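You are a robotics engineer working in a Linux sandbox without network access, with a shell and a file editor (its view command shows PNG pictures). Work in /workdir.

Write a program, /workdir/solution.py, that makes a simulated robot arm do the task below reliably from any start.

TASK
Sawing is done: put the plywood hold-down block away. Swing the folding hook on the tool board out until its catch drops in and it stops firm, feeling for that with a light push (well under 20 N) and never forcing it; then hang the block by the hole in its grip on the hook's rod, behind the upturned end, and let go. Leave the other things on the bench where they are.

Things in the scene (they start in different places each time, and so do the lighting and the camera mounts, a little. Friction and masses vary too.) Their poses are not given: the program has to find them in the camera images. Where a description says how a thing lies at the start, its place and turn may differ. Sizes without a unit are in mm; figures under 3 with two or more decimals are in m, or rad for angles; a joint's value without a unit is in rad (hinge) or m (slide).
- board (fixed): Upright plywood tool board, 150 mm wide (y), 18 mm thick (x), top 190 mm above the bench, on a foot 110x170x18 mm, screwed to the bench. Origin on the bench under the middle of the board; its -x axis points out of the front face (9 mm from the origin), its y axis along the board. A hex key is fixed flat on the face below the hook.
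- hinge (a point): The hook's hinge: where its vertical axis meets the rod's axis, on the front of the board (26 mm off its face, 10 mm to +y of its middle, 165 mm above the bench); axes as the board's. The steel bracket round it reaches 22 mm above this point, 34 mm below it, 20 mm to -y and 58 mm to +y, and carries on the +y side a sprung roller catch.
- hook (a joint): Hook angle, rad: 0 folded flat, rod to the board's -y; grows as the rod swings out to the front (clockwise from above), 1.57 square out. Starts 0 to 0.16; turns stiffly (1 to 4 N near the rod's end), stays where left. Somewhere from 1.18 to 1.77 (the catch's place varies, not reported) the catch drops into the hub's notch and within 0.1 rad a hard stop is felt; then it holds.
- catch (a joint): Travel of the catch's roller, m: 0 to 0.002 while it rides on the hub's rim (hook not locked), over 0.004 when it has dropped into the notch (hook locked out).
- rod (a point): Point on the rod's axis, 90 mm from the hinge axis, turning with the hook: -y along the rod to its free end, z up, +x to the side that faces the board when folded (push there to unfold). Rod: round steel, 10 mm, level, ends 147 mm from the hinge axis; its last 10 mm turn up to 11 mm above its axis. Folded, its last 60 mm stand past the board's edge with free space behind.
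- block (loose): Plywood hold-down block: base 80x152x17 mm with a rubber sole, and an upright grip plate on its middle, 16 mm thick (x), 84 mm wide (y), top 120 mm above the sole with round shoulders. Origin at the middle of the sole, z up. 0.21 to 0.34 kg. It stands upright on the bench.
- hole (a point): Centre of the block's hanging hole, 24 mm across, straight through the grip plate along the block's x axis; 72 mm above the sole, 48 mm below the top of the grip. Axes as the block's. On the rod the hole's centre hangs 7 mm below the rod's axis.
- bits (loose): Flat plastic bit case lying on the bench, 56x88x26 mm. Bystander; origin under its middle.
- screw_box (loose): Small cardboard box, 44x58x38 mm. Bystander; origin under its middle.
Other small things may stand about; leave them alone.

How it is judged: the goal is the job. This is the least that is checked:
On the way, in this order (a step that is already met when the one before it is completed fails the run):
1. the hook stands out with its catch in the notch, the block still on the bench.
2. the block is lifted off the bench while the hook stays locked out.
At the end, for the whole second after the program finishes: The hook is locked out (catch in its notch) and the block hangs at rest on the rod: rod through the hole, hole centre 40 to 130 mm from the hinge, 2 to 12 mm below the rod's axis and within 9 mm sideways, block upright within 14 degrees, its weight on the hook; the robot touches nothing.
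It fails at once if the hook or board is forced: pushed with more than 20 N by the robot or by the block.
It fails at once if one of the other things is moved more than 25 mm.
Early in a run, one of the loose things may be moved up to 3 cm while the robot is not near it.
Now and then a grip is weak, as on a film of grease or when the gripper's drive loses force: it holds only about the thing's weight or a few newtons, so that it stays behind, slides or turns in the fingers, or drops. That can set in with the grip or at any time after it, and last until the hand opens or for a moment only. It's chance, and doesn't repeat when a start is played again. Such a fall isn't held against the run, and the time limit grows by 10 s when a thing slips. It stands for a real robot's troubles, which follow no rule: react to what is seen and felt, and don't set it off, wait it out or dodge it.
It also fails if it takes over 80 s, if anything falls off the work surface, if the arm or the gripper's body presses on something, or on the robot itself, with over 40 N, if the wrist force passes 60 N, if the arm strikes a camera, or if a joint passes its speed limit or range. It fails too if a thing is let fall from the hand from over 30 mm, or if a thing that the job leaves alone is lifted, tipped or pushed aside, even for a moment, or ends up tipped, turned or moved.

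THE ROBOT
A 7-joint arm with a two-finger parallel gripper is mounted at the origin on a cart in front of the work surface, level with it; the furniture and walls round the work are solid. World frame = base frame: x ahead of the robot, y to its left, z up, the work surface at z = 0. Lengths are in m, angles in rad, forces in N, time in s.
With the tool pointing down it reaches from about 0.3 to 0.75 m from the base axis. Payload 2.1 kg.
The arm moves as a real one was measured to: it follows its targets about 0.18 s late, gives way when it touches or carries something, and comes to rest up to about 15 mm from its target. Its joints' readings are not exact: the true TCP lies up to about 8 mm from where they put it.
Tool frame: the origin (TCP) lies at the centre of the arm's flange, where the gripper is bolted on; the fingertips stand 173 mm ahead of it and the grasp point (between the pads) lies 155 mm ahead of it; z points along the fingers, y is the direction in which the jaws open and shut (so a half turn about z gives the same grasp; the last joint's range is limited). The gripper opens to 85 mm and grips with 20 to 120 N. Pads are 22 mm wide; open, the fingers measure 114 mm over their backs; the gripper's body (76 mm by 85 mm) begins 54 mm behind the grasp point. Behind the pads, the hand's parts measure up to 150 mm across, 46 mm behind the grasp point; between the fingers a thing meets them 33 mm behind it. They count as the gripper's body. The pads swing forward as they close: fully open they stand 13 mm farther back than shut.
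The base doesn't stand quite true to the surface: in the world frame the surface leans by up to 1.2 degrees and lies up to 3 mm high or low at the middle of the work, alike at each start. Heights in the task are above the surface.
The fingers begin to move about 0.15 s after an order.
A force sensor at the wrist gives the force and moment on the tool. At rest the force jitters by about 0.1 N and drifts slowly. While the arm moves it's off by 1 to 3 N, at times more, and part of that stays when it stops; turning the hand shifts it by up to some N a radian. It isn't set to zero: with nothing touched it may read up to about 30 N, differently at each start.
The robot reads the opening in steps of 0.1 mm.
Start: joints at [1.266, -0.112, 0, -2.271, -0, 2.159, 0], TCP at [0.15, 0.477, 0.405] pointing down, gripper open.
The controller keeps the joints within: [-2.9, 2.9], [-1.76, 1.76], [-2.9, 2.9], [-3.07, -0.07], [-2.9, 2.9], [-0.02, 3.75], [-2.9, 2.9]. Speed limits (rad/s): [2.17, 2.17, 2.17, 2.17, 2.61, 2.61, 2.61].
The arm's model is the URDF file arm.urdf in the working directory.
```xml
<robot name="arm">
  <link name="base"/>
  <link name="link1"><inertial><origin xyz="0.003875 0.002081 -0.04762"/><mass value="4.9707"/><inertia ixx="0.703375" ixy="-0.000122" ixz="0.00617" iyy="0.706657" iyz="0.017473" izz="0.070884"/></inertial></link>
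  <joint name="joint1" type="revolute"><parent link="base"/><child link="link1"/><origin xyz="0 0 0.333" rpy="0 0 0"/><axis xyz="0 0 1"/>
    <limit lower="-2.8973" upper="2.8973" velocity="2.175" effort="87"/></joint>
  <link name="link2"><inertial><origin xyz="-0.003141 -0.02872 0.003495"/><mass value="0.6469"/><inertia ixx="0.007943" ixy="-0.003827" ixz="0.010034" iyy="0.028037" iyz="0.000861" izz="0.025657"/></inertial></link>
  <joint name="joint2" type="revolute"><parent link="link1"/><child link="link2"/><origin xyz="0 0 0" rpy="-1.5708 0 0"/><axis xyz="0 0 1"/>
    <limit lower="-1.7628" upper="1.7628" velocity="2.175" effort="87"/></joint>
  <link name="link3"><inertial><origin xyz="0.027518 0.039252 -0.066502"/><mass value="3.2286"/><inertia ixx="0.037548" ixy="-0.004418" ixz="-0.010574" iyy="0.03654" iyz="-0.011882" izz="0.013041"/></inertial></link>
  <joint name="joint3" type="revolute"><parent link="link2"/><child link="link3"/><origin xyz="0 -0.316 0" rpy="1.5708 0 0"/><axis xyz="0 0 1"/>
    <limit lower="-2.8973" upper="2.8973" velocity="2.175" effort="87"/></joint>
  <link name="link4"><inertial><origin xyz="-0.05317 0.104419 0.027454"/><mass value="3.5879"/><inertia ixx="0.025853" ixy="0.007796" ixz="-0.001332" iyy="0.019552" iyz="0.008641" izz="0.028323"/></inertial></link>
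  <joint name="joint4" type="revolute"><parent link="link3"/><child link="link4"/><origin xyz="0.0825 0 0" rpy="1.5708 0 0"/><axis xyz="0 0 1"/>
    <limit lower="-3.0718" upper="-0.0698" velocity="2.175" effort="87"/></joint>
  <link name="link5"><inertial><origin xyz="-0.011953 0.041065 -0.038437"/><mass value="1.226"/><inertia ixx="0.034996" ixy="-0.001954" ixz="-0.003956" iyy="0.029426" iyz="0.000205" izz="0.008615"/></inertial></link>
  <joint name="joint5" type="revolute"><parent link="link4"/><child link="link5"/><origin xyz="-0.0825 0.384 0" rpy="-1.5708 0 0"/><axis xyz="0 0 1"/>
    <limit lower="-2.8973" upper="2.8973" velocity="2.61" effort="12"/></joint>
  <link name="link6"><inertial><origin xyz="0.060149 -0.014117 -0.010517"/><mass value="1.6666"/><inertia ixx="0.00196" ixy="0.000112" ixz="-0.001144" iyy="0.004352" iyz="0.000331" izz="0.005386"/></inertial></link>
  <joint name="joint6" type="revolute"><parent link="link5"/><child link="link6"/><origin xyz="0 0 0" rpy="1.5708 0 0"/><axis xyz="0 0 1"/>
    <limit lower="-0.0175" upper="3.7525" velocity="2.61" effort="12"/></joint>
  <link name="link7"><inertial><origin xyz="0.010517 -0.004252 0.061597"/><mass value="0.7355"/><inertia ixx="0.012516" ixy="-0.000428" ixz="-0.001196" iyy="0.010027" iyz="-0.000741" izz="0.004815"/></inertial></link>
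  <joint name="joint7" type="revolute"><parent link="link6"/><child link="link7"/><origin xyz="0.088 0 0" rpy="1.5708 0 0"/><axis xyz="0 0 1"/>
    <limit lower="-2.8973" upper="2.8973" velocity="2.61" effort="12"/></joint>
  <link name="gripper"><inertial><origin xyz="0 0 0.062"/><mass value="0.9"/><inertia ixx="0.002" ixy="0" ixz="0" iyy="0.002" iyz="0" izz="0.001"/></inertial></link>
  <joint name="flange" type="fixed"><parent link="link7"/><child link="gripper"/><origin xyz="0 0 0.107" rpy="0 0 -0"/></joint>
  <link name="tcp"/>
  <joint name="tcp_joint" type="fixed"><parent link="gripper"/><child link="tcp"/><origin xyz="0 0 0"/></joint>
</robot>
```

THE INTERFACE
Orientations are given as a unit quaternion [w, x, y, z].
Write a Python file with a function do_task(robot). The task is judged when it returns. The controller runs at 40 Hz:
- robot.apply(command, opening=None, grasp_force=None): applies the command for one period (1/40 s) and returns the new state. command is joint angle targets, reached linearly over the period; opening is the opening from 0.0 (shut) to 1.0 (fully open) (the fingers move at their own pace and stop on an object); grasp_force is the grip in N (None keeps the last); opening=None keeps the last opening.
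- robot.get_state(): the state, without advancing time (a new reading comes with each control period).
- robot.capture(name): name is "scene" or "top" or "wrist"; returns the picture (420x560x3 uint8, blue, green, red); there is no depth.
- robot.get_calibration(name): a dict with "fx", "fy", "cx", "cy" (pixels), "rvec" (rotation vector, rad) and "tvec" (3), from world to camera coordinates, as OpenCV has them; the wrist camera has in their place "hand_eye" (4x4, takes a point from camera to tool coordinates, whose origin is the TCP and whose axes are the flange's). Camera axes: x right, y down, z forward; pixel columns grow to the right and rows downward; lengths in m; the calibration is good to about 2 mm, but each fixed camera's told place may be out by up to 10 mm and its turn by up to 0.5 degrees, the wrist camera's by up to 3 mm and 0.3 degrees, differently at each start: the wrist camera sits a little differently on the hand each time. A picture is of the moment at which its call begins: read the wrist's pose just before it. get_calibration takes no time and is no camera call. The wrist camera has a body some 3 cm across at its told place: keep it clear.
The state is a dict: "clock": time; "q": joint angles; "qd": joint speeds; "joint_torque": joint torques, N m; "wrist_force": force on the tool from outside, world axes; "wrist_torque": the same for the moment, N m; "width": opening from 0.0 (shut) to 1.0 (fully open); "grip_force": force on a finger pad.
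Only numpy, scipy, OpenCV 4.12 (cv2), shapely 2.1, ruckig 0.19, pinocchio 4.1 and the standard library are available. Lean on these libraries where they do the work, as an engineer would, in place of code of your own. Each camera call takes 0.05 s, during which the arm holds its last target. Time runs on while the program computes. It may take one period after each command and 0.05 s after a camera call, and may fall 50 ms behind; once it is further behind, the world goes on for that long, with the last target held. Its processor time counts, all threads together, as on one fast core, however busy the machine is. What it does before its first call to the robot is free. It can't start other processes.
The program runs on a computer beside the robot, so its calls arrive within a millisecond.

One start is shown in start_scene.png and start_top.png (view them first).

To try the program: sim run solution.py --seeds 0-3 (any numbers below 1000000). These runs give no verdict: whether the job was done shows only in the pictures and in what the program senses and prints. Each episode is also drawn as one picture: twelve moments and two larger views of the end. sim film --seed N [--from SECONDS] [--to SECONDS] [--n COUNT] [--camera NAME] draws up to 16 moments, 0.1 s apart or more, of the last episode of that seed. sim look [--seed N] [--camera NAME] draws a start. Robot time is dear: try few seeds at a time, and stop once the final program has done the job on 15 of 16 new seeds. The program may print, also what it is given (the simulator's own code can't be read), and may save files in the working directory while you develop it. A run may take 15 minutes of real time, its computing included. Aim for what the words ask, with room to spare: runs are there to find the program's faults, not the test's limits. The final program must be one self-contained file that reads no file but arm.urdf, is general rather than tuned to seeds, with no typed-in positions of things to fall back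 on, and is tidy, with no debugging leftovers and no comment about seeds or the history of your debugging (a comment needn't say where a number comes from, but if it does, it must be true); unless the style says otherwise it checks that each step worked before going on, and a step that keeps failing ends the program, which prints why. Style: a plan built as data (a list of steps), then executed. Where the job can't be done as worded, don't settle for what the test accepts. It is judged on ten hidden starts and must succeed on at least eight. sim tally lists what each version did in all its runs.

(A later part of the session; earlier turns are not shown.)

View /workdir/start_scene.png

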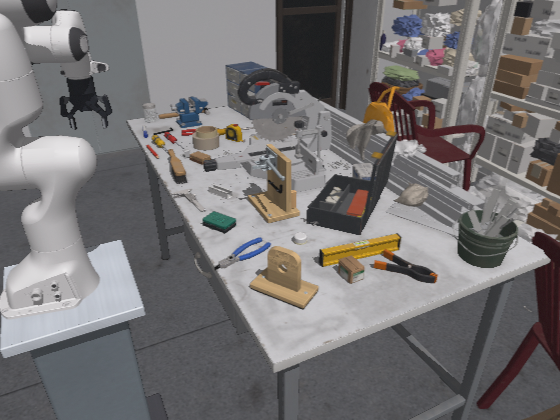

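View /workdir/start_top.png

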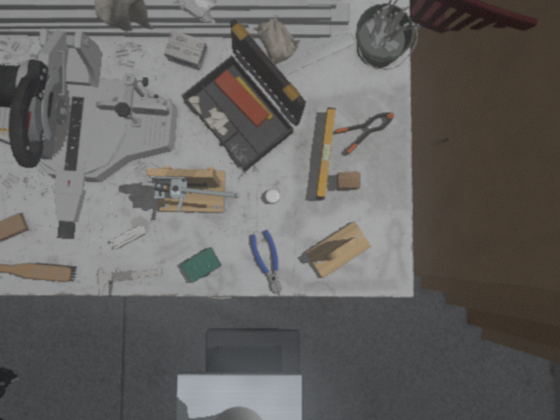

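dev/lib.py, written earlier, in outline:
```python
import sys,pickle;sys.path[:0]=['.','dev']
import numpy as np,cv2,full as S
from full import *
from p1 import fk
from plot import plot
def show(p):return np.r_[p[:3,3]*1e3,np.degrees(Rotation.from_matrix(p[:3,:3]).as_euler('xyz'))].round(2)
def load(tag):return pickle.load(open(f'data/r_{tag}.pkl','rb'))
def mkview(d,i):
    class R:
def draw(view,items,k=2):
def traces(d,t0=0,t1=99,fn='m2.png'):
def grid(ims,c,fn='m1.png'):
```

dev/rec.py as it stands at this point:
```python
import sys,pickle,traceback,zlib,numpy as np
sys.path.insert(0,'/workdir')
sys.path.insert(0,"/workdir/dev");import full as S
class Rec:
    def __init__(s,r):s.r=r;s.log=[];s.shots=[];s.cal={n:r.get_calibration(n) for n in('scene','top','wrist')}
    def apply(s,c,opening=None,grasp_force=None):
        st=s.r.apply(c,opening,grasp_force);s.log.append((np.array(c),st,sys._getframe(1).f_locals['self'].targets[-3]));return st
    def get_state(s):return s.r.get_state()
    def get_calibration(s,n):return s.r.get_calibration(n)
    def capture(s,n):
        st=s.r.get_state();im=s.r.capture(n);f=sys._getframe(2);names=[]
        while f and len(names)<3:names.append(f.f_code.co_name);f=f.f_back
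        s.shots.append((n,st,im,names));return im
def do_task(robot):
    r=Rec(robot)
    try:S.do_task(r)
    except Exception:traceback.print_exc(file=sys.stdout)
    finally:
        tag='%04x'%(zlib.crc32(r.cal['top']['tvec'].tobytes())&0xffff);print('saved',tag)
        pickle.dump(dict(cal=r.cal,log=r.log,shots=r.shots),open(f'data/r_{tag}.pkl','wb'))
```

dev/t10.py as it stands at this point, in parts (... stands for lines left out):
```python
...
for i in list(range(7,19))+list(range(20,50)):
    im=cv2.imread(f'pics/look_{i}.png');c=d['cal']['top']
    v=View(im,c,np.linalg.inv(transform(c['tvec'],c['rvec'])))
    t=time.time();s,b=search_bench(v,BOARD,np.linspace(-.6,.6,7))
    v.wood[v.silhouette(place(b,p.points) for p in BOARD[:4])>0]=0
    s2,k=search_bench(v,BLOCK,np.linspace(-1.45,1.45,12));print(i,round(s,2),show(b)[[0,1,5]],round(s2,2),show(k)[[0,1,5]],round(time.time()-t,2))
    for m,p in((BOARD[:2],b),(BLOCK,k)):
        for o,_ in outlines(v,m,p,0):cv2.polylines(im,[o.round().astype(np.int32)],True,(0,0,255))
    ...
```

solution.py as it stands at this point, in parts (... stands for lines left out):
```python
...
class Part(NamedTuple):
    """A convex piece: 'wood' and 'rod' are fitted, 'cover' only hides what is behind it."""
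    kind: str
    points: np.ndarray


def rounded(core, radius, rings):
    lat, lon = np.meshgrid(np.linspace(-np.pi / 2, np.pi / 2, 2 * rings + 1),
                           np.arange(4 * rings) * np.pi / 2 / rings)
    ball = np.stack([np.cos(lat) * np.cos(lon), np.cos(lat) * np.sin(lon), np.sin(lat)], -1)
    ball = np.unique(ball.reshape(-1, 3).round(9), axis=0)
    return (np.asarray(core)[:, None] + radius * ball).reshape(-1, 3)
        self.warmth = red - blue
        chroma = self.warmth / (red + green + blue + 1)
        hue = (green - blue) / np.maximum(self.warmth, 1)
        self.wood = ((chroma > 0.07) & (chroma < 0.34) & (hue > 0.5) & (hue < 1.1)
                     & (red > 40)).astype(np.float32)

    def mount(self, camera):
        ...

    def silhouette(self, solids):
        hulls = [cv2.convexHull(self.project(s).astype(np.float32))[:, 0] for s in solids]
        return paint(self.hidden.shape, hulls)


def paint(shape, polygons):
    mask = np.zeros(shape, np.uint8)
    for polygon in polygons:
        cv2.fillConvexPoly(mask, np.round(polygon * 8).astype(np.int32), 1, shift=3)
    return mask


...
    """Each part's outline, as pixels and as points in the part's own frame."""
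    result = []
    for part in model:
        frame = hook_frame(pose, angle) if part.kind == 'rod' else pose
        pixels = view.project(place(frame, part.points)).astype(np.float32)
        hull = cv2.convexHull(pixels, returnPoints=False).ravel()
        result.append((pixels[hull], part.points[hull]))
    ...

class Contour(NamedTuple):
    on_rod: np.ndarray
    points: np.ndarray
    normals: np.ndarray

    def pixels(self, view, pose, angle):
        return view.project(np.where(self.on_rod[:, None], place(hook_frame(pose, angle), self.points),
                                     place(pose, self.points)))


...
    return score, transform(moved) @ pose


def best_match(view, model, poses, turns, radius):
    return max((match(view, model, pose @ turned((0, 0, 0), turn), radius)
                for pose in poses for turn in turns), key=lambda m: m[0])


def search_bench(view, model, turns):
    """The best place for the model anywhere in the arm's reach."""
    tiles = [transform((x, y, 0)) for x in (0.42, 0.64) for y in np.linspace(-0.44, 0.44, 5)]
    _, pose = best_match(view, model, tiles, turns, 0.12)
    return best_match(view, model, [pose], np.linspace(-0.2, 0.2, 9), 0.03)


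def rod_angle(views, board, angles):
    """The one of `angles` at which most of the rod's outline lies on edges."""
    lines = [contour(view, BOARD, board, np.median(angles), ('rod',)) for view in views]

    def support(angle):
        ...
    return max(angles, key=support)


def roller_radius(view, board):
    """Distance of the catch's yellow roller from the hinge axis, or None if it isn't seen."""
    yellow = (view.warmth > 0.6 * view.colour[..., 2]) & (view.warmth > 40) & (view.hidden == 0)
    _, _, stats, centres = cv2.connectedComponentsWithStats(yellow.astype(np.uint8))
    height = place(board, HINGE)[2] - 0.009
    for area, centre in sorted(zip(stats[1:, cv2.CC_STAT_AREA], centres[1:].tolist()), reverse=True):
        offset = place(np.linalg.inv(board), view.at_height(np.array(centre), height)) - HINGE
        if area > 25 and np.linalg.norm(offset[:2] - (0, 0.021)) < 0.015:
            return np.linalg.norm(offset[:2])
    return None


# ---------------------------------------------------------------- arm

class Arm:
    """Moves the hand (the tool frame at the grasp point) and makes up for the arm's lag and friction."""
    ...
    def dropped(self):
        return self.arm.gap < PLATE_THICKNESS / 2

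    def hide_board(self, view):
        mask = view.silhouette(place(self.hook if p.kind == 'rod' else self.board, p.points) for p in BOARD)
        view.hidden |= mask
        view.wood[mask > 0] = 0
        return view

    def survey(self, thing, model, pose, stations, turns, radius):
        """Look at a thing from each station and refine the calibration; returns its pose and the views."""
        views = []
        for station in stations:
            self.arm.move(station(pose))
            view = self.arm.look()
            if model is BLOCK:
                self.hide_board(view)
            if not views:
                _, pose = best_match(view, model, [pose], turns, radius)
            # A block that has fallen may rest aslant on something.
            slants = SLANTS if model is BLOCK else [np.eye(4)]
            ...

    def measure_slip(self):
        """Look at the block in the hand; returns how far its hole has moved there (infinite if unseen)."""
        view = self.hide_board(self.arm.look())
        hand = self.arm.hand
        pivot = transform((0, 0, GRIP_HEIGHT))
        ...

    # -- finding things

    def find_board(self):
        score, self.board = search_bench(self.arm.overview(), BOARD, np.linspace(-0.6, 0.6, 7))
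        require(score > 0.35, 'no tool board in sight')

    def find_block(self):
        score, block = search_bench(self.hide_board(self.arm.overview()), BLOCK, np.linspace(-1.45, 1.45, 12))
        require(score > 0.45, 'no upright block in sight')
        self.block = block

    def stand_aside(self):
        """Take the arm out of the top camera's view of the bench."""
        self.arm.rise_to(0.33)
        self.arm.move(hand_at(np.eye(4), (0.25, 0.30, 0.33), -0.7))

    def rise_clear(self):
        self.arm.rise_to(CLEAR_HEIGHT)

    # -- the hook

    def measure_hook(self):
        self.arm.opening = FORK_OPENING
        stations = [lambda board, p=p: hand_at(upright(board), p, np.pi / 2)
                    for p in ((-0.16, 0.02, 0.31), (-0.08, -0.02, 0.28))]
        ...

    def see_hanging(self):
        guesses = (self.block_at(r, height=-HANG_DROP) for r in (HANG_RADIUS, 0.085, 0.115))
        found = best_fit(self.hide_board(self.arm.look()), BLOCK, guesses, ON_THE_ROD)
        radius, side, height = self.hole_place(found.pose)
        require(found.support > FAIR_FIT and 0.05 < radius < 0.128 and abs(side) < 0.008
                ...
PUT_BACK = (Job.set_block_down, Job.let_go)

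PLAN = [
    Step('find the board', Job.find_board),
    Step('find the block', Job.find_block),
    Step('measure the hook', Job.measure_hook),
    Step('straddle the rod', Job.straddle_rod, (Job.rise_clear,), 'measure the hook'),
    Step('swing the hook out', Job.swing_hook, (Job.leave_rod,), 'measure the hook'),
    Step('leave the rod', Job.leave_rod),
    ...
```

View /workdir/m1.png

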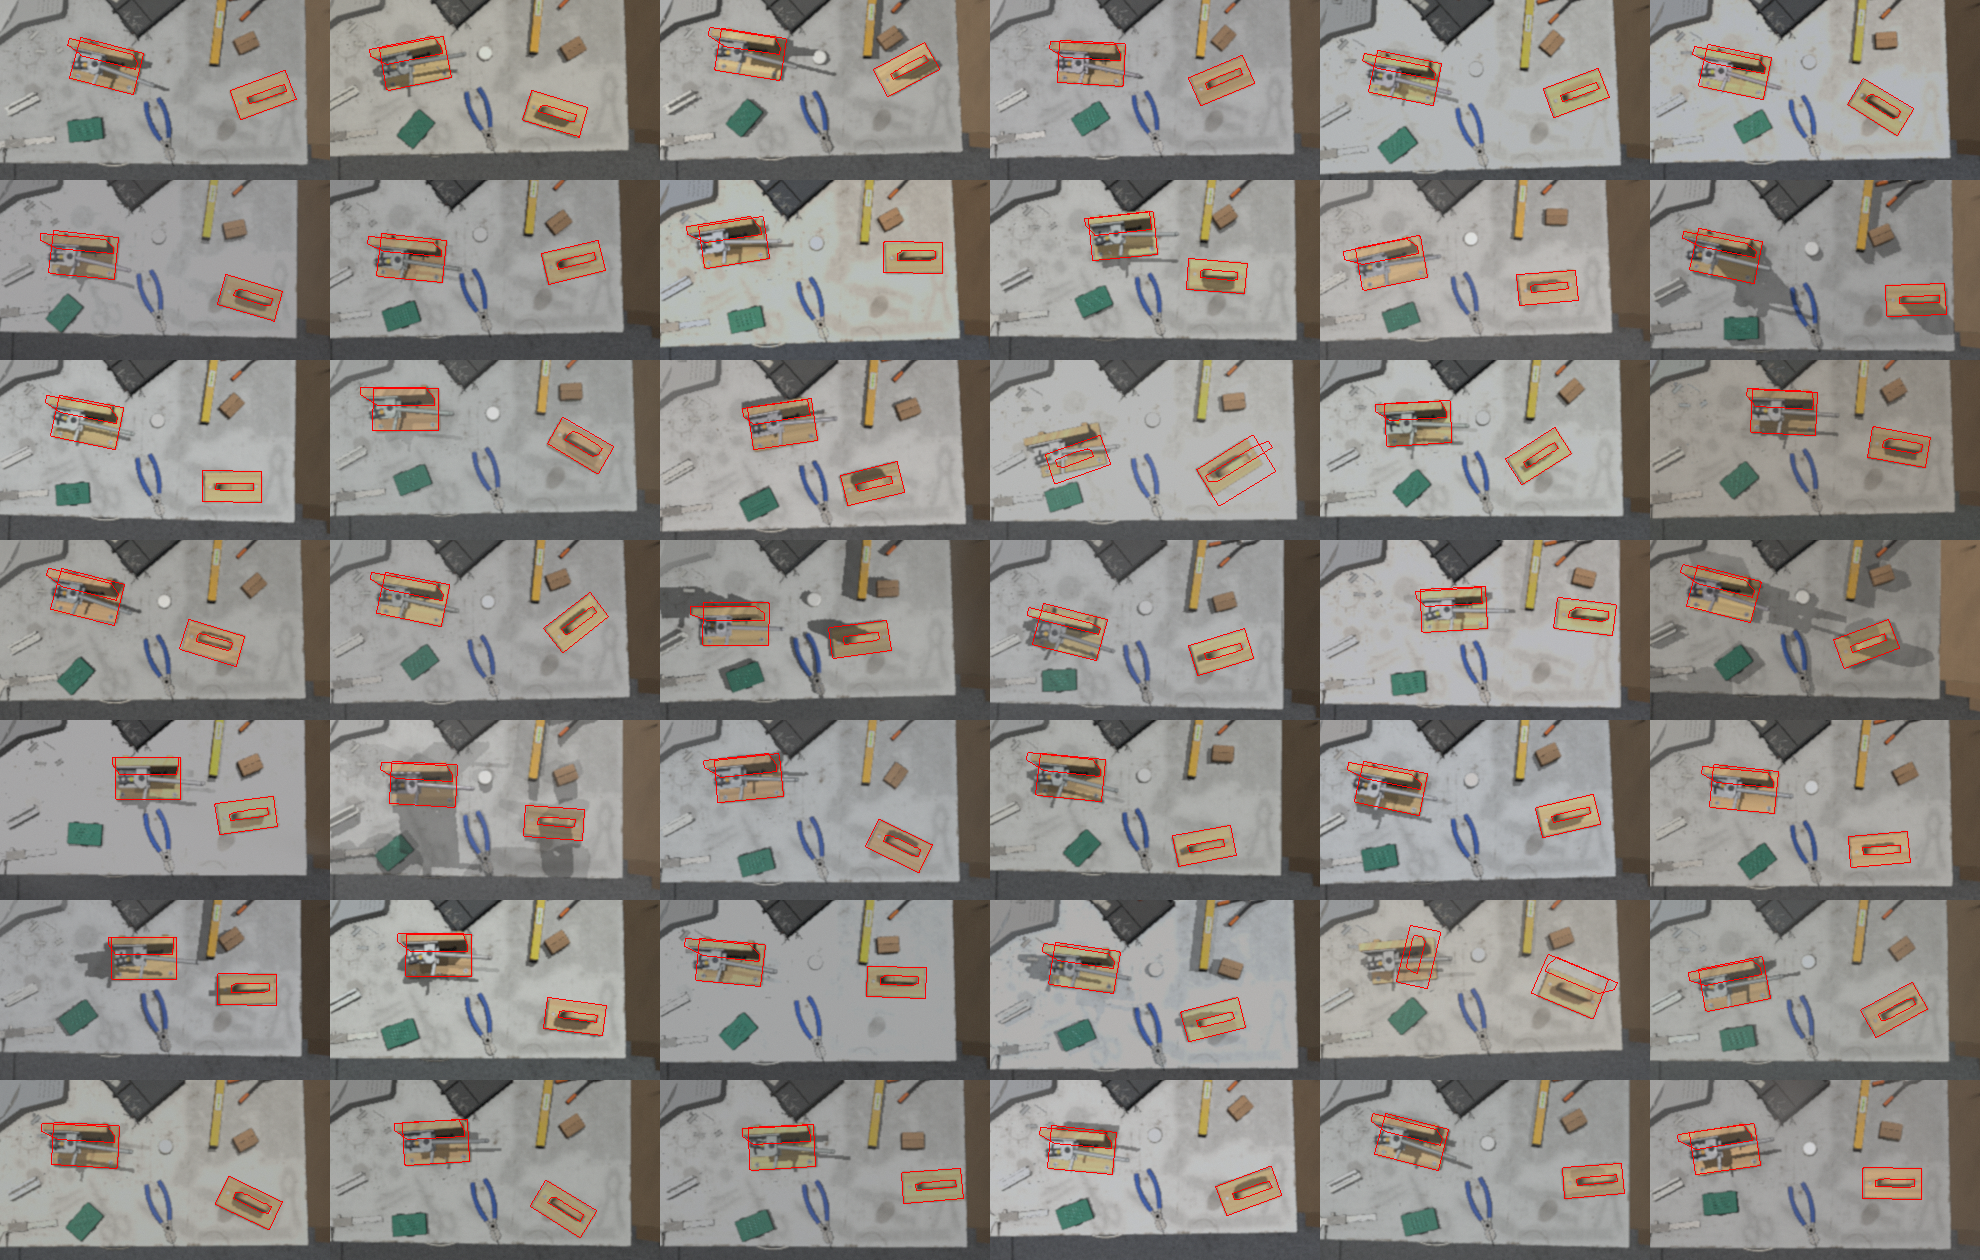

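```bash
cd /workdir; for s in 13 15 24 34 25 31; do sim look --seed $s --camera wrist; done
cat > dev/t11.py <<'E'
from lib import *
d=load('dee8');ims=[];c=d['cal']['top']
for i,w in zip((21,23,32,42,33,39),range(50,56)):
    im=cv2.imread(f'pics/look_{i}.png')
    v=View(im,c,np.linalg.inv(transform(c['tvec'],c['rvec'])))
    b,g,r=cv2.split(v.colour);ch=(r-b)/(r+g+b+1);hue=(g-b)/np.maximum(r-b,1)
    k=(slice(130,310),slice(120,450));G=lambda a:cv2.cvtColor(np.clip(a[k]*255,0,255).astype(np.uint8),cv2.COLOR_GRAY2BGR)
    ims+=[im[k],np.clip(v.colour[k],0,255).astype(np.uint8),G(v.wood),G(ch*4+.2),G(hue*.7*(ch>.04)),cv2.resize(cv2.imread(f'pics/look_{w}.png'),(330,180))]
    m=(ch[k]>.04);m[:,:200]=0;m[:70]=0;m[:,300:]=0
    print(i,(v.colour.sum((0,1))/im.sum((0,1))),np.percentile(ch[k][m],[10,50,90]),np.percentile(hue[k][m],[10,50,90]),np.median(im[k][m],0),np.median(im[k].reshape(-1,3),0))
grid(ims,6)
E
python3 dev/t11.py
```

View /workdir/m1.png

```text
picture: /workdir/pics/look_50.png
picture: /workdir/pics/look_51.png
picture: /workdir/pics/look_52.png
picture: /workdir/pics/look_53.png
picture: /workdir/pics/look_54.png
picture: /workdir/pics/look_55.png
21 [1.01 0.99 1.  ] [0.1  0.13 0.13] [0.47 0.49 0.51] [114. 143. 165.] [154. 156. 156.]
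23 [1.02 0.99 0.99] [0.08 0.1  0.12] [0.58 0.68 0.84] [125. 162. 180.] [174. 178. 179.]
32 [1.   1.   0.99] [0.05 0.07 0.11] [0.63 0.98 1.04] [129. 163. 164.] [163. 163. 164.]
42 [1.02 0.99 0.99] [0.08 0.11 0.12] [0.51 0.62 0.79] [124. 162. 181.] [156. 163. 167.]
33 [1.02 1.   0.98] [0.08 0.1  0.11] [0.5  0.57 0.6 ] [ 98. 120. 137.] [134. 141. 146.]
39 [1.01 0.99 1.01] [0.1  0.13 0.14] [0.48 0.54 0.62] [118. 156. 176.] [163. 168. 168.]
```

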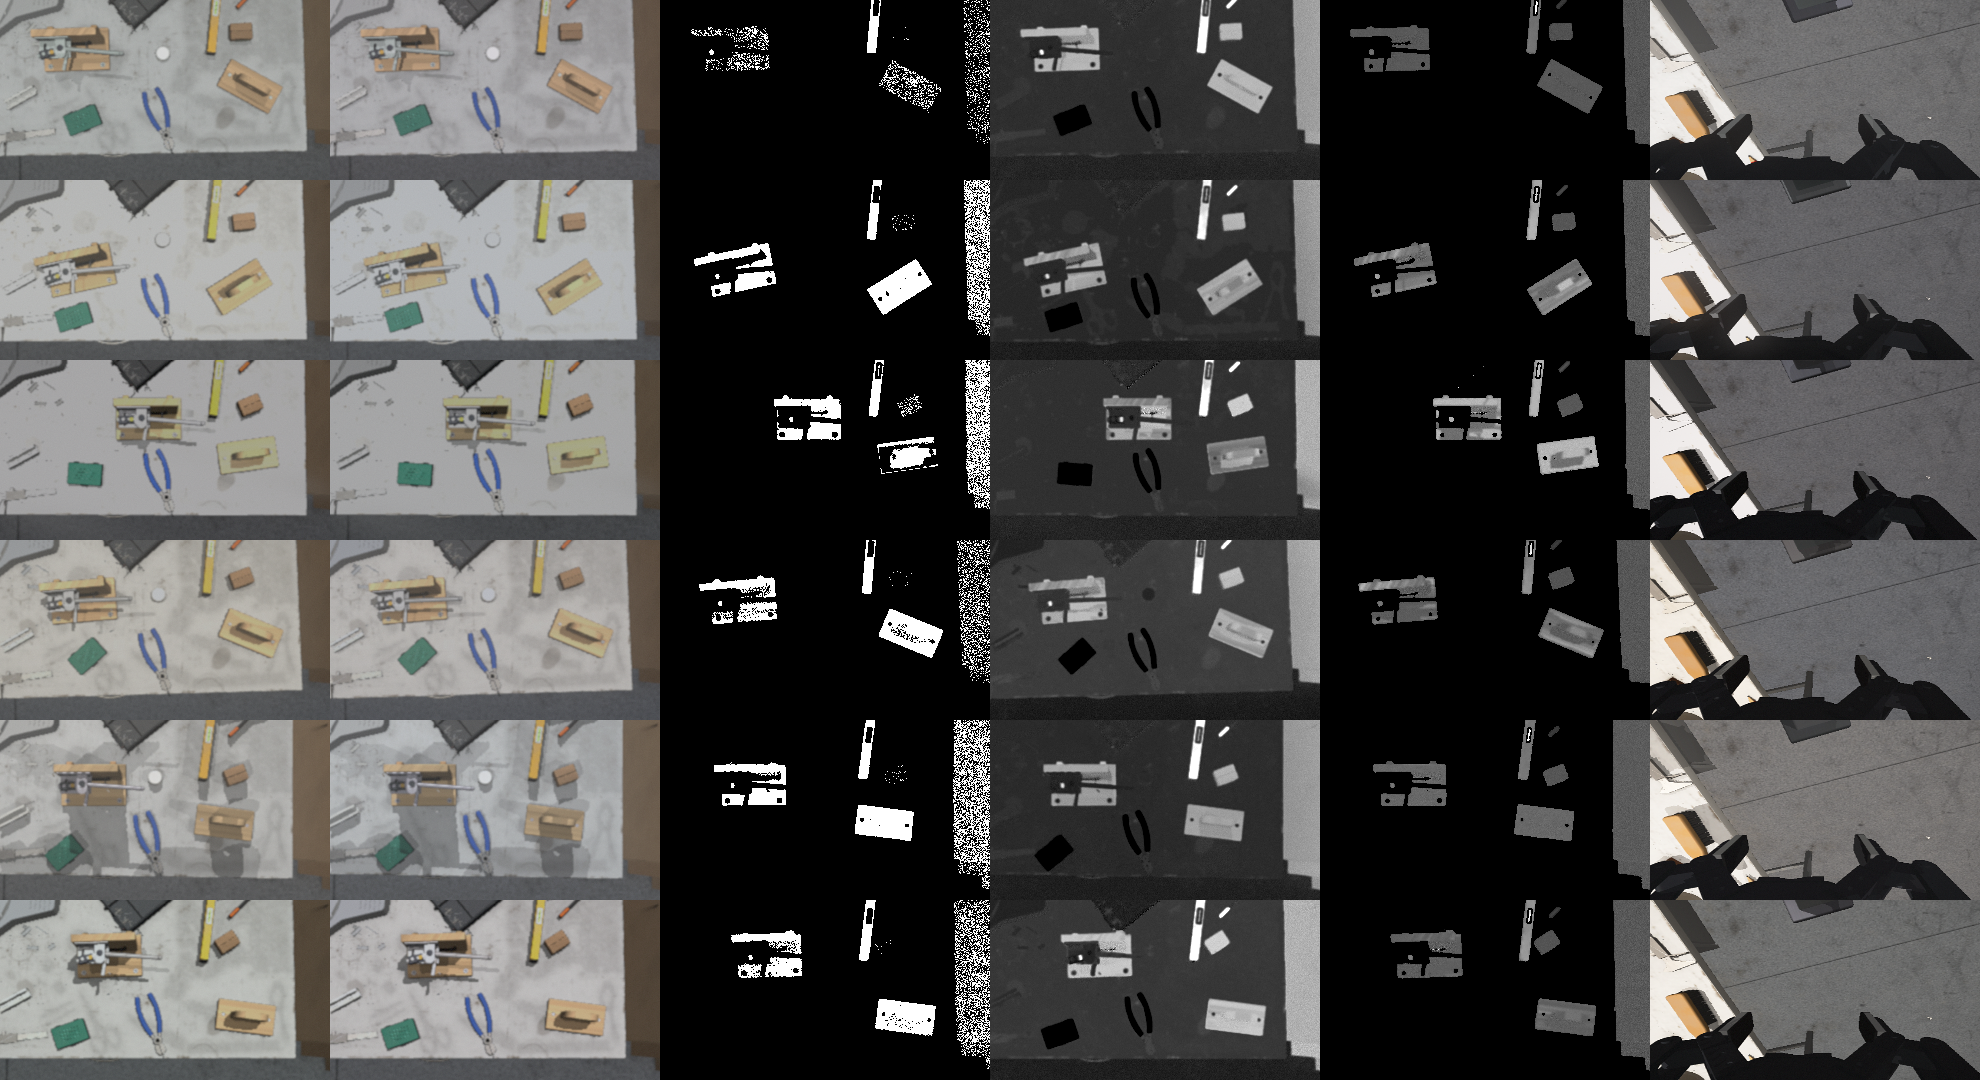

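```bash
cd /workdir; cat > dev/ed.py <<'E'
s=open('/workdir/dev/full.py').read()
def rep(a,b):
    global s
    assert s.count(a)==1,(s.count(a),a)
    s=s.replace(a,b)
def between(a,b,new):
    global s
    i=s.index(a);j=s.index(b,i);s=s[:i]+new+s[j:]
def save():
    open('/workdir/dev/full.py','w').write(s)
    open('/workdir/solution.py','w').write(''.join(l for l in s.splitlines(True) if '#DBG' not in l))
E
cat > dev/e1.py <<'E'
from ed import *
rep('''((chroma > 0.07) & (chroma < 0.34) & (hue > 0.5) & (hue < 1.1)
                     & (red > 40))''','''((chroma > 0.04) & (chroma < 0.34) & (hue > 0.33) & (hue < 1.25)
                     & (self.warmth > 10))''')
between("    _, pose = best_match(view, model, tiles","\n\ndef rod_angle",'''    rough = sorted((best_match(view, model, tile, turns, 0.12) for tile in tiles), key=lambda m: -m[0])
    return max((best_match(view, model, pose, np.linspace(-0.2, 0.2, 9), 0.03) for _, pose in rough[:4]),
               key=lambda m: m[0])
''')
between("def best_match","def search_bench",'''def best_match(view, model, pose, turns, radius):
    return max((match(view, model, pose @ turned((0, 0, 0), turn), radius) for turn in turns),
               key=lambda m: m[0])


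''')
rep("best_match(view, model, [pose], turns","best_match(view, model, pose, turns")
between("def roller_radius","# ------",'''def roller_radius(view, board):
    """Distance of the catch's yellow roller from the hinge axis, or None if it isn't seen."""
    level = HINGE - (0, 0, 0.009)
    region = view.silhouette([place(board, level + box((-0.014, 0.014), (0.010, 0.034), (-0.002, 0.002)))])
    saturation = cv2.blur(view.warmth / (view.colour[..., 2] + 20), (3, 3)) * (region > view.hidden)
    yellow = saturation > max(0.8 * saturation.max(), 0.3)
    count, _, stats, centres = cv2.connectedComponentsWithStats(yellow.astype(np.uint8))
    if count < 2 or stats[1:, cv2.CC_STAT_AREA].max() < 25:
        return None
    spot = view.at_height(centres[1 + stats[1:, cv2.CC_STAT_AREA].argmax()], place(board, level)[2])
    return np.linalg.norm((place(np.linalg.inv(board), spot) - HINGE)[:2])


''')
rep('''        return paint(self.hidden.shape, hulls)
''','''        return paint(self.hidden.shape, hulls)

    def ignore(self, model, pose, angle=0.0):
        """Keep a known thing from being taken for another."""
        mask = self.silhouette(place(part.frame(pose, angle), part.points) for part in model)
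        self.hidden |= mask
        self.wood[mask > 0] = 0
''')
rep('''    points: np.ndarray


def rounded''','''    points: np.ndarray

    def frame(self, pose, angle):
        return hook_frame(pose, angle) if self.kind == 'rod' else pose


def rounded''')
rep('''        frame = hook_frame(pose, angle) if part.kind == 'rod' else pose
        pixels = view.project(place(frame, part.points))''','''        pixels = view.project(place(part.frame(pose, angle), part.points))''')
between("    def hide_board","    def survey",'''    def look_at_block(self):
        view = self.arm.look()
        view.ignore(BOARD, self.board, self.angle)
        return view

''')
rep('''            view = self.arm.look()
            if model is BLOCK:
                self.hide_board(view)
''','''            view = self.look_at_block() if model is BLOCK else self.arm.look()
''')
rep("view = self.hide_board(self.arm.look())","view = self.look_at_block()")
rep("best_fit(self.hide_board(self.arm.look())","best_fit(self.look_at_block()")
between("    def find_board","    def stand_aside",'''    def find_block(self):
        view = self.arm.overview()
        if self.board is not None:
            view.ignore(BOARD, self.board, self.angle)
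        score, block = search_bench(view, BLOCK, np.linspace(-1.45, 1.45, 12))
        print('  top block', round(score, 2), show(block))  #DBG
        require(score > 0.45, 'no upright block in sight')
        self.block = block

    def find_board(self):
        view = self.arm.overview()
        view.ignore(BLOCK, self.block)
        score, self.board = search_bench(view, BOARD, np.linspace(-0.6, 0.6, 7))
        print('  top board', round(score, 2), show(self.board))  #DBG
        require(score > 0.35, 'no tool board in sight')

''')
rep("""    Step('find the board', Job.find_board),
    Step('find the block', Job.find_block),
""","""    Step('find the block', Job.find_block),
    Step('find the board', Job.find_board),
""")
save()
E
python3 dev/e1.py
python3 - <<'E'
s=open('dev/t10.py').read()
s=s.replace("t=time.time();s,b=search_bench(v,BOARD,np.linspace(-.6,.6,7))\n    v.wood[v.silhouette(place(b,p.points) for p in BOARD[:4])>0]=0\n    s2,k=search_bench(v,BLOCK,np.linspace(-1.45,1.45,12));",
"t=time.time();s2,k=search_bench(v,BLOCK,np.linspace(-1.45,1.45,12));v.ignore(BLOCK,k);s,b=search_bench(v,BOARD,np.linspace(-.6,.6,7));v.ignore(BOARD,b);s3=search_bench(v,BOARD,np.linspace(-.6,.6,7))[0];v2=View(im,c,v.camera);v2.ignore(BLOCK,k);s4=search_bench(v2,BLOCK,np.linspace(-1.45,1.45,12))[0];print(round(s3,2),round(s4,2),end=' | ');")
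open('dev/t10.py','w').write(s)
E
python3 dev/t10.py; sim run dev/rec.py --seeds 24,13,25
```

```text
0.46 0.45 | 7 0.8 [624.49  64.39 -14.32] 0.94 [ 529.58 -332.1    19.79] 1.13
0.43 0.48 | 8 0.84 [634.91 131.56  11.46] 0.94 [ 481.03 -235.79  -16.93] 0.9
0.44 0.45 | 9 0.8 [658.28 108.55  -8.59] 0.94 [ 598.55 -291.63   28.39] 0.95
0.47 0.46 | 10 0.76 [634.7   85.68  -2.86] 0.92 [ 570.21 -255.4    22.66] 0.94
0.45 0.46 | 11 0.83 [595.88 123.99 -11.46] 0.95 [ 536.77 -319.1    19.79] 0.92
0.47 0.47 | 12 0.82 [611.4  121.57 -11.46] 0.94 [ 498.89 -248.72  -32.03] 0.91
0.43 0.47 | 13 0.75 [601.23 128.62  -5.73] 0.92 [ 473.36 -302.09  -16.93] 0.91
0.41 0.47 | 14 0.84 [595.89 134.29  -5.73] 0.95 [ 565.05 -283.56   10.42] 0.89
0.47 0.47 | 15 0.77 [637.36 163.14   8.59] 0.94 [ 577.9  -311.93    1.82] 0.9
0.47 0.55 | 16 0.81 [655.59   2.64   5.73] 0.93 [ 529.61 -241.31   -4.69] 0.91
0.41 0.47 | 17 0.8 [582.99 167.62  11.46] 0.91 [ 498.9  -241.05    7.55] 0.89
0.46 0.45 | 18 0.79 [601.25 146.66 -14.32] 0.96 [ 468.26 -341.49    1.82] 0.9
0.43 0.47 | 20 0.84 [637.5  118.68 -11.46] 0.91 [ 450.46 -253.38    1.82] 0.91
0.46 0.47 | 21 0.79 [671.16 153.21   2.86] 0.95 [ 555.26 -301.69  -29.17] 0.9
0.45 0.55 | 22 0.78 [632.24  33.49   8.59] 0.94 [ 455.56 -202.41   13.28] 0.9
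0.44 0.46 | 23 0.78 [564.93 144.24  11.46] 0.95 [ 501.44 -274.3    32.03] 0.9
0.47 0.47 | 24 0.81 [632.29  95.41   2.86] 0.93 [ 529.12 -221.73   32.03] 0.91
0.45 0.53 | 25 0.83 [663.39   0.09  -2.86] 0.94 [ 552.36 -300.05  -10.42] 0.91
0.47 0.46 | 26 0.81 [650.49 116.23 -11.46] 0.92 [ 511.7  -205.34  -16.93] 0.94
0.44 0.45 | 27 0.83 [642.7  129.06 -11.46] 0.93 [ 565.04 -293.82   37.76] 0.94
0.43 0.47 | 28 0.83 [577.82 152.11   0.  ] 0.94 [ 519.39 -172.11    7.55] 0.92
0.42 0.5 | 29 0.8 [559.77 136.47 -14.32] 0.92 [ 488.68 -253.73   16.93] 0.92
0.47 0.52 | 30 0.83 [616.67  -0.09   2.86] 0.91 [ 577.89 -340.15   -7.55] 0.99
0.41 0.47 | 31 0.83 [658.14 153.06 -11.46] 0.94 [ 509.13 -215.56   19.79] 0.91
0.45 0.52 | 32 0.82 [647.76 -36.09   0.  ] 0.94 [ 531.66 -293.44    7.55] 0.9
0.42 0.46 | 33 0.8 [632.3  108.31   0.  ] 0.91 [ 511.19 -231.83   -7.55] 0.89
0.44 0.46 | 34 0.78 [647.71 119.36   5.73] 0.92 [ 450.46 -271.23  -25.52] 0.89
0.42 0.48 | 35 0.78 [650.5  136.89  -5.73] 0.91 [ 453.01 -204.94   13.28] 0.9
0.41 0.45 | 36 0.81 [621.79 160.37 -11.46] 0.94 [ 529.59 -295.07   13.28] 0.89
0.46 0.46 | 37 0.86 [619.16 101.02  -5.73] 0.94 [ 442.84 -245.66    4.69] 0.89
0.44 0.53 | 38 0.83 [647.77 -28.35   0.  ] 0.92 [ 547.23 -294.87    1.82] 0.88
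0.44 0.52 | 39 0.79 [655.64  64.61   0.  ] 0.94 [ 473.36 -289.33   -7.55] 0.89
0.43 0.48 | 40 0.8 [637.36 165.72  -5.73] 0.9 [ 565.06 -265.61   -1.82] 0.91
0.47 0.47 | 41 0.83 [621.93 103.05  -5.73] 0.93 [ 468.28 -233.13   16.93] 0.91
0.44 0.47 | 42 0.82 [642.71 134.23   2.86] 0.96 [ 536.78 -303.74  -22.66] 0.94
0.43 0.44 | 43 0.82 [577.99 136.1   11.46] 0.94 [ 493.77 -287.     28.39] 0.9
0.49 0.46 | 44 0.84 [629.72 126.34  -2.86] 0.96 [ 458.09 -296.81  -25.52] 0.89
0.45 0.49 | 45 0.83 [634.87  72.21   2.86] 0.93 [ 442.84 -258.41  -32.03] 0.88
0.45 0.48 | 46 0.78 [624.47  33.45   2.86] 0.93 [ 503.98 -357.31    1.82] 0.89
0.47 0.48 | 47 0.81 [616.57 108.73  -5.73] 0.94 [ 488.66 -321.34   16.93] 0.89
0.46 0.47 | 48 0.81 [637.49 103.19 -14.32] 0.96 [ 516.26 -359.75    7.55] 0.9
0.45 0.49 | 49 0.8 [619.2  157.76   8.59] 0.94 [ 511.17 -282.98   -1.04] 0.89
seed 24: ran (38.61 s, 0.61 s of it while the program computed)
  peaks (forces smoothed over 0.04 s; joint_speed as a share of its limit): {'wrist_N': 10.37, 'joint_speed': 0.56}
  printed:
      top block 0.94 [ 496.68 -283.73    0.      0.      0.      7.55]
      top board 0.82 [611.63 -25.95   0.     0.     0.     0.  ]
      view [628.56 -41.98   2.95  -0.32  -0.18   1.78] 0.99
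      view [626.47 -44.46   0.74  -0.39  -0.03   1.81] 0.96
      cal [-0.    0.01  0.06 -0.04  0.57 -0.54  0.98] [-0.03 -0.03 -0.01] [0.2 0.3]
      hook [621.85 -40.63  -0.55   0.18   0.43   0.57] [0.08 0.09 0.84] [24.87  0.  ]
      swing [2.5  8.4  1.49]
     11.8 s  swing the hook out: stop felt at 1.49 rad with 8.4 N
      view [616.83 -36.53  -4.11   0.52   1.14   0.62] 0.99
      view [616.35 -36.87  -1.23   0.38   0.75   0.59] 0.95
      view [615.98 -37.35  -4.7    0.54   1.32   0.6 ] 0.99
      cal [-0.    0.16  0.05 -0.13  0.7  -0.36  1.11] [1.62 1.07 0.3 ] [0.5 0.4 1.6 0.4 0.8]
      hook [619.12 -38.    -2.74   0.43   0.65   0.41] [1.49 1.47 0.93] [20.51 20.58 21.65]
     17.8 s  confirm the lock: hook at 1.47 rad, roller 20.5 mm from the hinge
      view [ 495.98 -323.98   -2.71    0.54    0.31    8.32] 1.0
      view [ 497.48 -324.06   -3.55    0.43   -0.18    8.33] 0.91
      view [ 496.23 -324.39   -3.09    0.19    0.18    8.29] 1.0
      cal [ 0.    0.01  0.27 -0.33  0.79  0.03  0.95] [1.73 0.98 0.29] [0.3 0.4 2.  0.5 1.2 0.9 2.4 0.8]
      block [ 500.08 -322.84   -2.3     0.23   -0.42    8.65] [621.56 -35.11  -1.62   0.45   0.27   0.75]
      held [-0.18 -0.15 -0.88  0.09 -0.    0.04] 0.98 [-0.11 -0.06 -2.39] 0.015 70
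      held [-0.09 -0.16 -0.63  0.19 -0.    0.06] 0.98 [ 0.03 -0.25 -2.68] 0.015 70
      seat [-0.55 -0.86  2.3 ] [99.62 -0.17 -4.91]
      hang [98.95  0.08 -5.35] 0.81 1.0
      hang [98.9   0.08 -5.32] 0.79 0.99
      hang [99.02 -0.02 -5.25] 0.75 0.99
      hang [99.12  0.06 -5.21] 0.82 0.99
     37.3 s  confirm it hangs: hole 99 mm from the hinge, 5.2 mm below the rod and 0.1 mm aside; block 0.8 degrees from upright
    The hook is locked out and the block hangs on it.
    saved 0cb1
seed 13: ran (37.84 s, 0.34 s of it while the program computed)
  peaks (forces smoothed over 0.04 s; joint_speed as a share of its limit): {'wrist_N': 9.75, 'joint_speed': 0.56}
  printed:
      top block 0.94 [ 527.29 -301.13    0.      0.      0.    -31.25]
      top board 0.8 [651.43 149.6    0.     0.     0.     0.  ]
      view [647.82 144.76   5.86  -0.12  -0.06   2.46] 0.99
      view [645.86 142.52   4.59  -0.14   0.08   2.52] 0.96
      cal [ 0.    0.01  0.01 -0.03  0.57 -0.3   1.15] [-0.08 -0.04 -0.01] [0.3 0.4]
      hook [642.6  144.14   3.6    0.25   0.44   1.06] [0.08 0.12 0.91] [25.04  0.  ]
      swing [2.5  7.79 1.25]
      9.9 s  swing the hook out: stop felt at 1.25 rad with 7.8 N
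      view [646.63 145.32   3.14   0.63   0.5    1.16] 0.99
      view [646.78 144.92   3.99   0.59   0.3    1.09] 1.0
      view [646.3  144.3    1.96   0.57   0.7    1.01] 0.99
      cal [ 0.    0.11 -0.1  -0.12  0.54 -0.33  1.2 ] [-1.66 -0.93 -0.2 ] [0.7 0.4 1.  0.7 1.1]
      hook [643.25 142.25   1.71   0.34   0.58   0.89] [1.25 1.26 0.92] [20.54 20.58 22.2 ]
     16.0 s  confirm the lock: hook at 1.26 rad, roller 20.6 mm from the hinge
      view [ 512.72 -334.19   -0.12   -0.08   -0.45  -30.26] 1.0
      view [ 512.98 -334.47   -1.3    -0.07    0.5   -30.24] 0.97
      view [ 512.98 -334.11    0.56    0.81   -0.09  -30.28] 1.0
      cal [ 0.    0.26 -0.19 -0.25  0.56 -0.06  1.21] [-1.65 -0.92 -0.19] [0.4 0.3 1.  0.8 1.  0.7 2.4 1.7]
      block [ 512.4  -334.97   -2.16    0.44    0.4   -30.35] [643.6  141.33  -0.47   0.35   0.59   0.77]
      held [ 0.26  0.9  -0.52 -0.55 -0.   -0.15] 0.99 [-0.2   0.15 -2.47] 0.0149 68
      held [ 0.29  0.87 -0.46 -0.54  0.   -0.11] 0.97 [-0.28  0.53 -2.18] 0.0149 68
      seat [-0.23 -1.45  1.82] [99.6   0.   -4.63]
      hang [99.11  0.14 -5.42] 0.71 1.0
      hang [98.93  0.31 -5.46] 0.87 1.0
      hang [98.82  0.3  -5.46] 0.89 1.0
      hang [98.81  0.41 -5.39] 0.99 1.0
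     36.5 s  confirm it hangs: hole 99 mm from the hinge, 5.4 mm below the rod and 0.4 mm aside; block 1.0 degrees from upright
    The hook is locked out and the block hangs on it.
    saved 9358
seed 25: ran (38.43 s, 0.43 s of it while the program computed)
  peaks (forces smoothed over 0.04 s; joint_speed as a share of its limit): {'wrist_N': 10.44, 'joint_speed': 0.55}
  printed:
      top block 0.93 [ 485.52 -268.13    0.      0.      0.     -4.69]
      top board 0.81 [596.36  76.44   0.     0.     0.     0.  ]
      view [616.22  82.71   5.35  -0.22  -0.4    2.99] 1.0
      view [614.16  80.23   3.52  -0.23  -0.24   3.08] 0.97
      cal [-0.   -0.    0.   -0.02  0.9  -0.35  1.05] [-0.06 -0.08 -0.02] [0.3 0.3]
      hook [610.64  84.42   2.77   0.5    0.14   1.54] [0.08 0.08 0.84] [24.79  0.  ]
      swing [2.78 8.12 1.42]
     10.9 s  swing the hook out: stop felt at 1.42 rad with 8.1 N
      view [606.04  81.2    0.06   0.82   0.88   1.74] 0.99
      view [606.02  80.84   2.29   0.74   0.59   1.65] 1.0
      view [605.98  80.6    2.85   0.66   0.58   1.6 ] 0.99
      cal [ 0.    0.15 -0.08 -0.08  0.66 -0.29  1.28] [ 0.95 -2.16 -0.66] [1.  0.5 1.2 0.4 0.7]
      hook [607.33  80.06   0.26   0.44   0.53   1.44] [1.42 1.44 0.88] [20.59 20.44 21.6 ]
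     17.0 s  confirm the lock: hook at 1.44 rad, roller 20.5 mm from the hinge
      view [ 509.95 -279.91   -1.45    0.28    1.16   -6.43] 1.0
      view [ 510.2  -280.27   -1.98    0.31    0.46   -6.22] 1.0
      view [ 509.93 -279.88   -1.36    0.8     0.79   -6.39] 1.0
      cal [-0.    0.19 -0.13 -0.16  0.61 -0.2   1.3 ] [ 0.95 -2.11 -0.68] [0.9 0.5 1.2 0.4 0.7 0.7 1.5 0.9]
      block [ 509.4  -280.64   -2.39    0.6     0.49   -6.38] [607.18  79.15  -0.58   0.4    0.55   1.38]
      held [ 0.25  0.76  0.3  -0.73 -0.   -0.06] 0.98 [ 0.13 -0.01 -2.51] 0.015 68
      held [ 0.31  0.22  0.55 -0.2   0.   -0.07] 0.99 [-0.18 -0.13 -2.43] 0.015 68
      seat [-0.3  -1.07  1.97] [99.47  0.34 -5.66]
      hang [99.6   0.19 -5.16] 0.34 1.0
      hang [99.49  0.   -5.11] 0.16 1.0
      hang [98.86 -0.1  -5.  ] 0.49 0.99
      hang [98.53  0.31 -5.53] 0.98 1.0
     37.1 s  confirm it hangs: hole 99 mm from the hinge, 5.5 mm below the rod and 0.3 mm aside; block 1.0 degrees from upright
    The hook is locked out and the block hangs on it.
    saved 2a4b
seed 13 drawn, picture: /workdir/pics/film_10_13.png
seed 24 drawn, picture: /workdir/pics/film_10_24.png
seed 25 drawn, picture: /workdir/pics/film_10_25.png
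3 run
```

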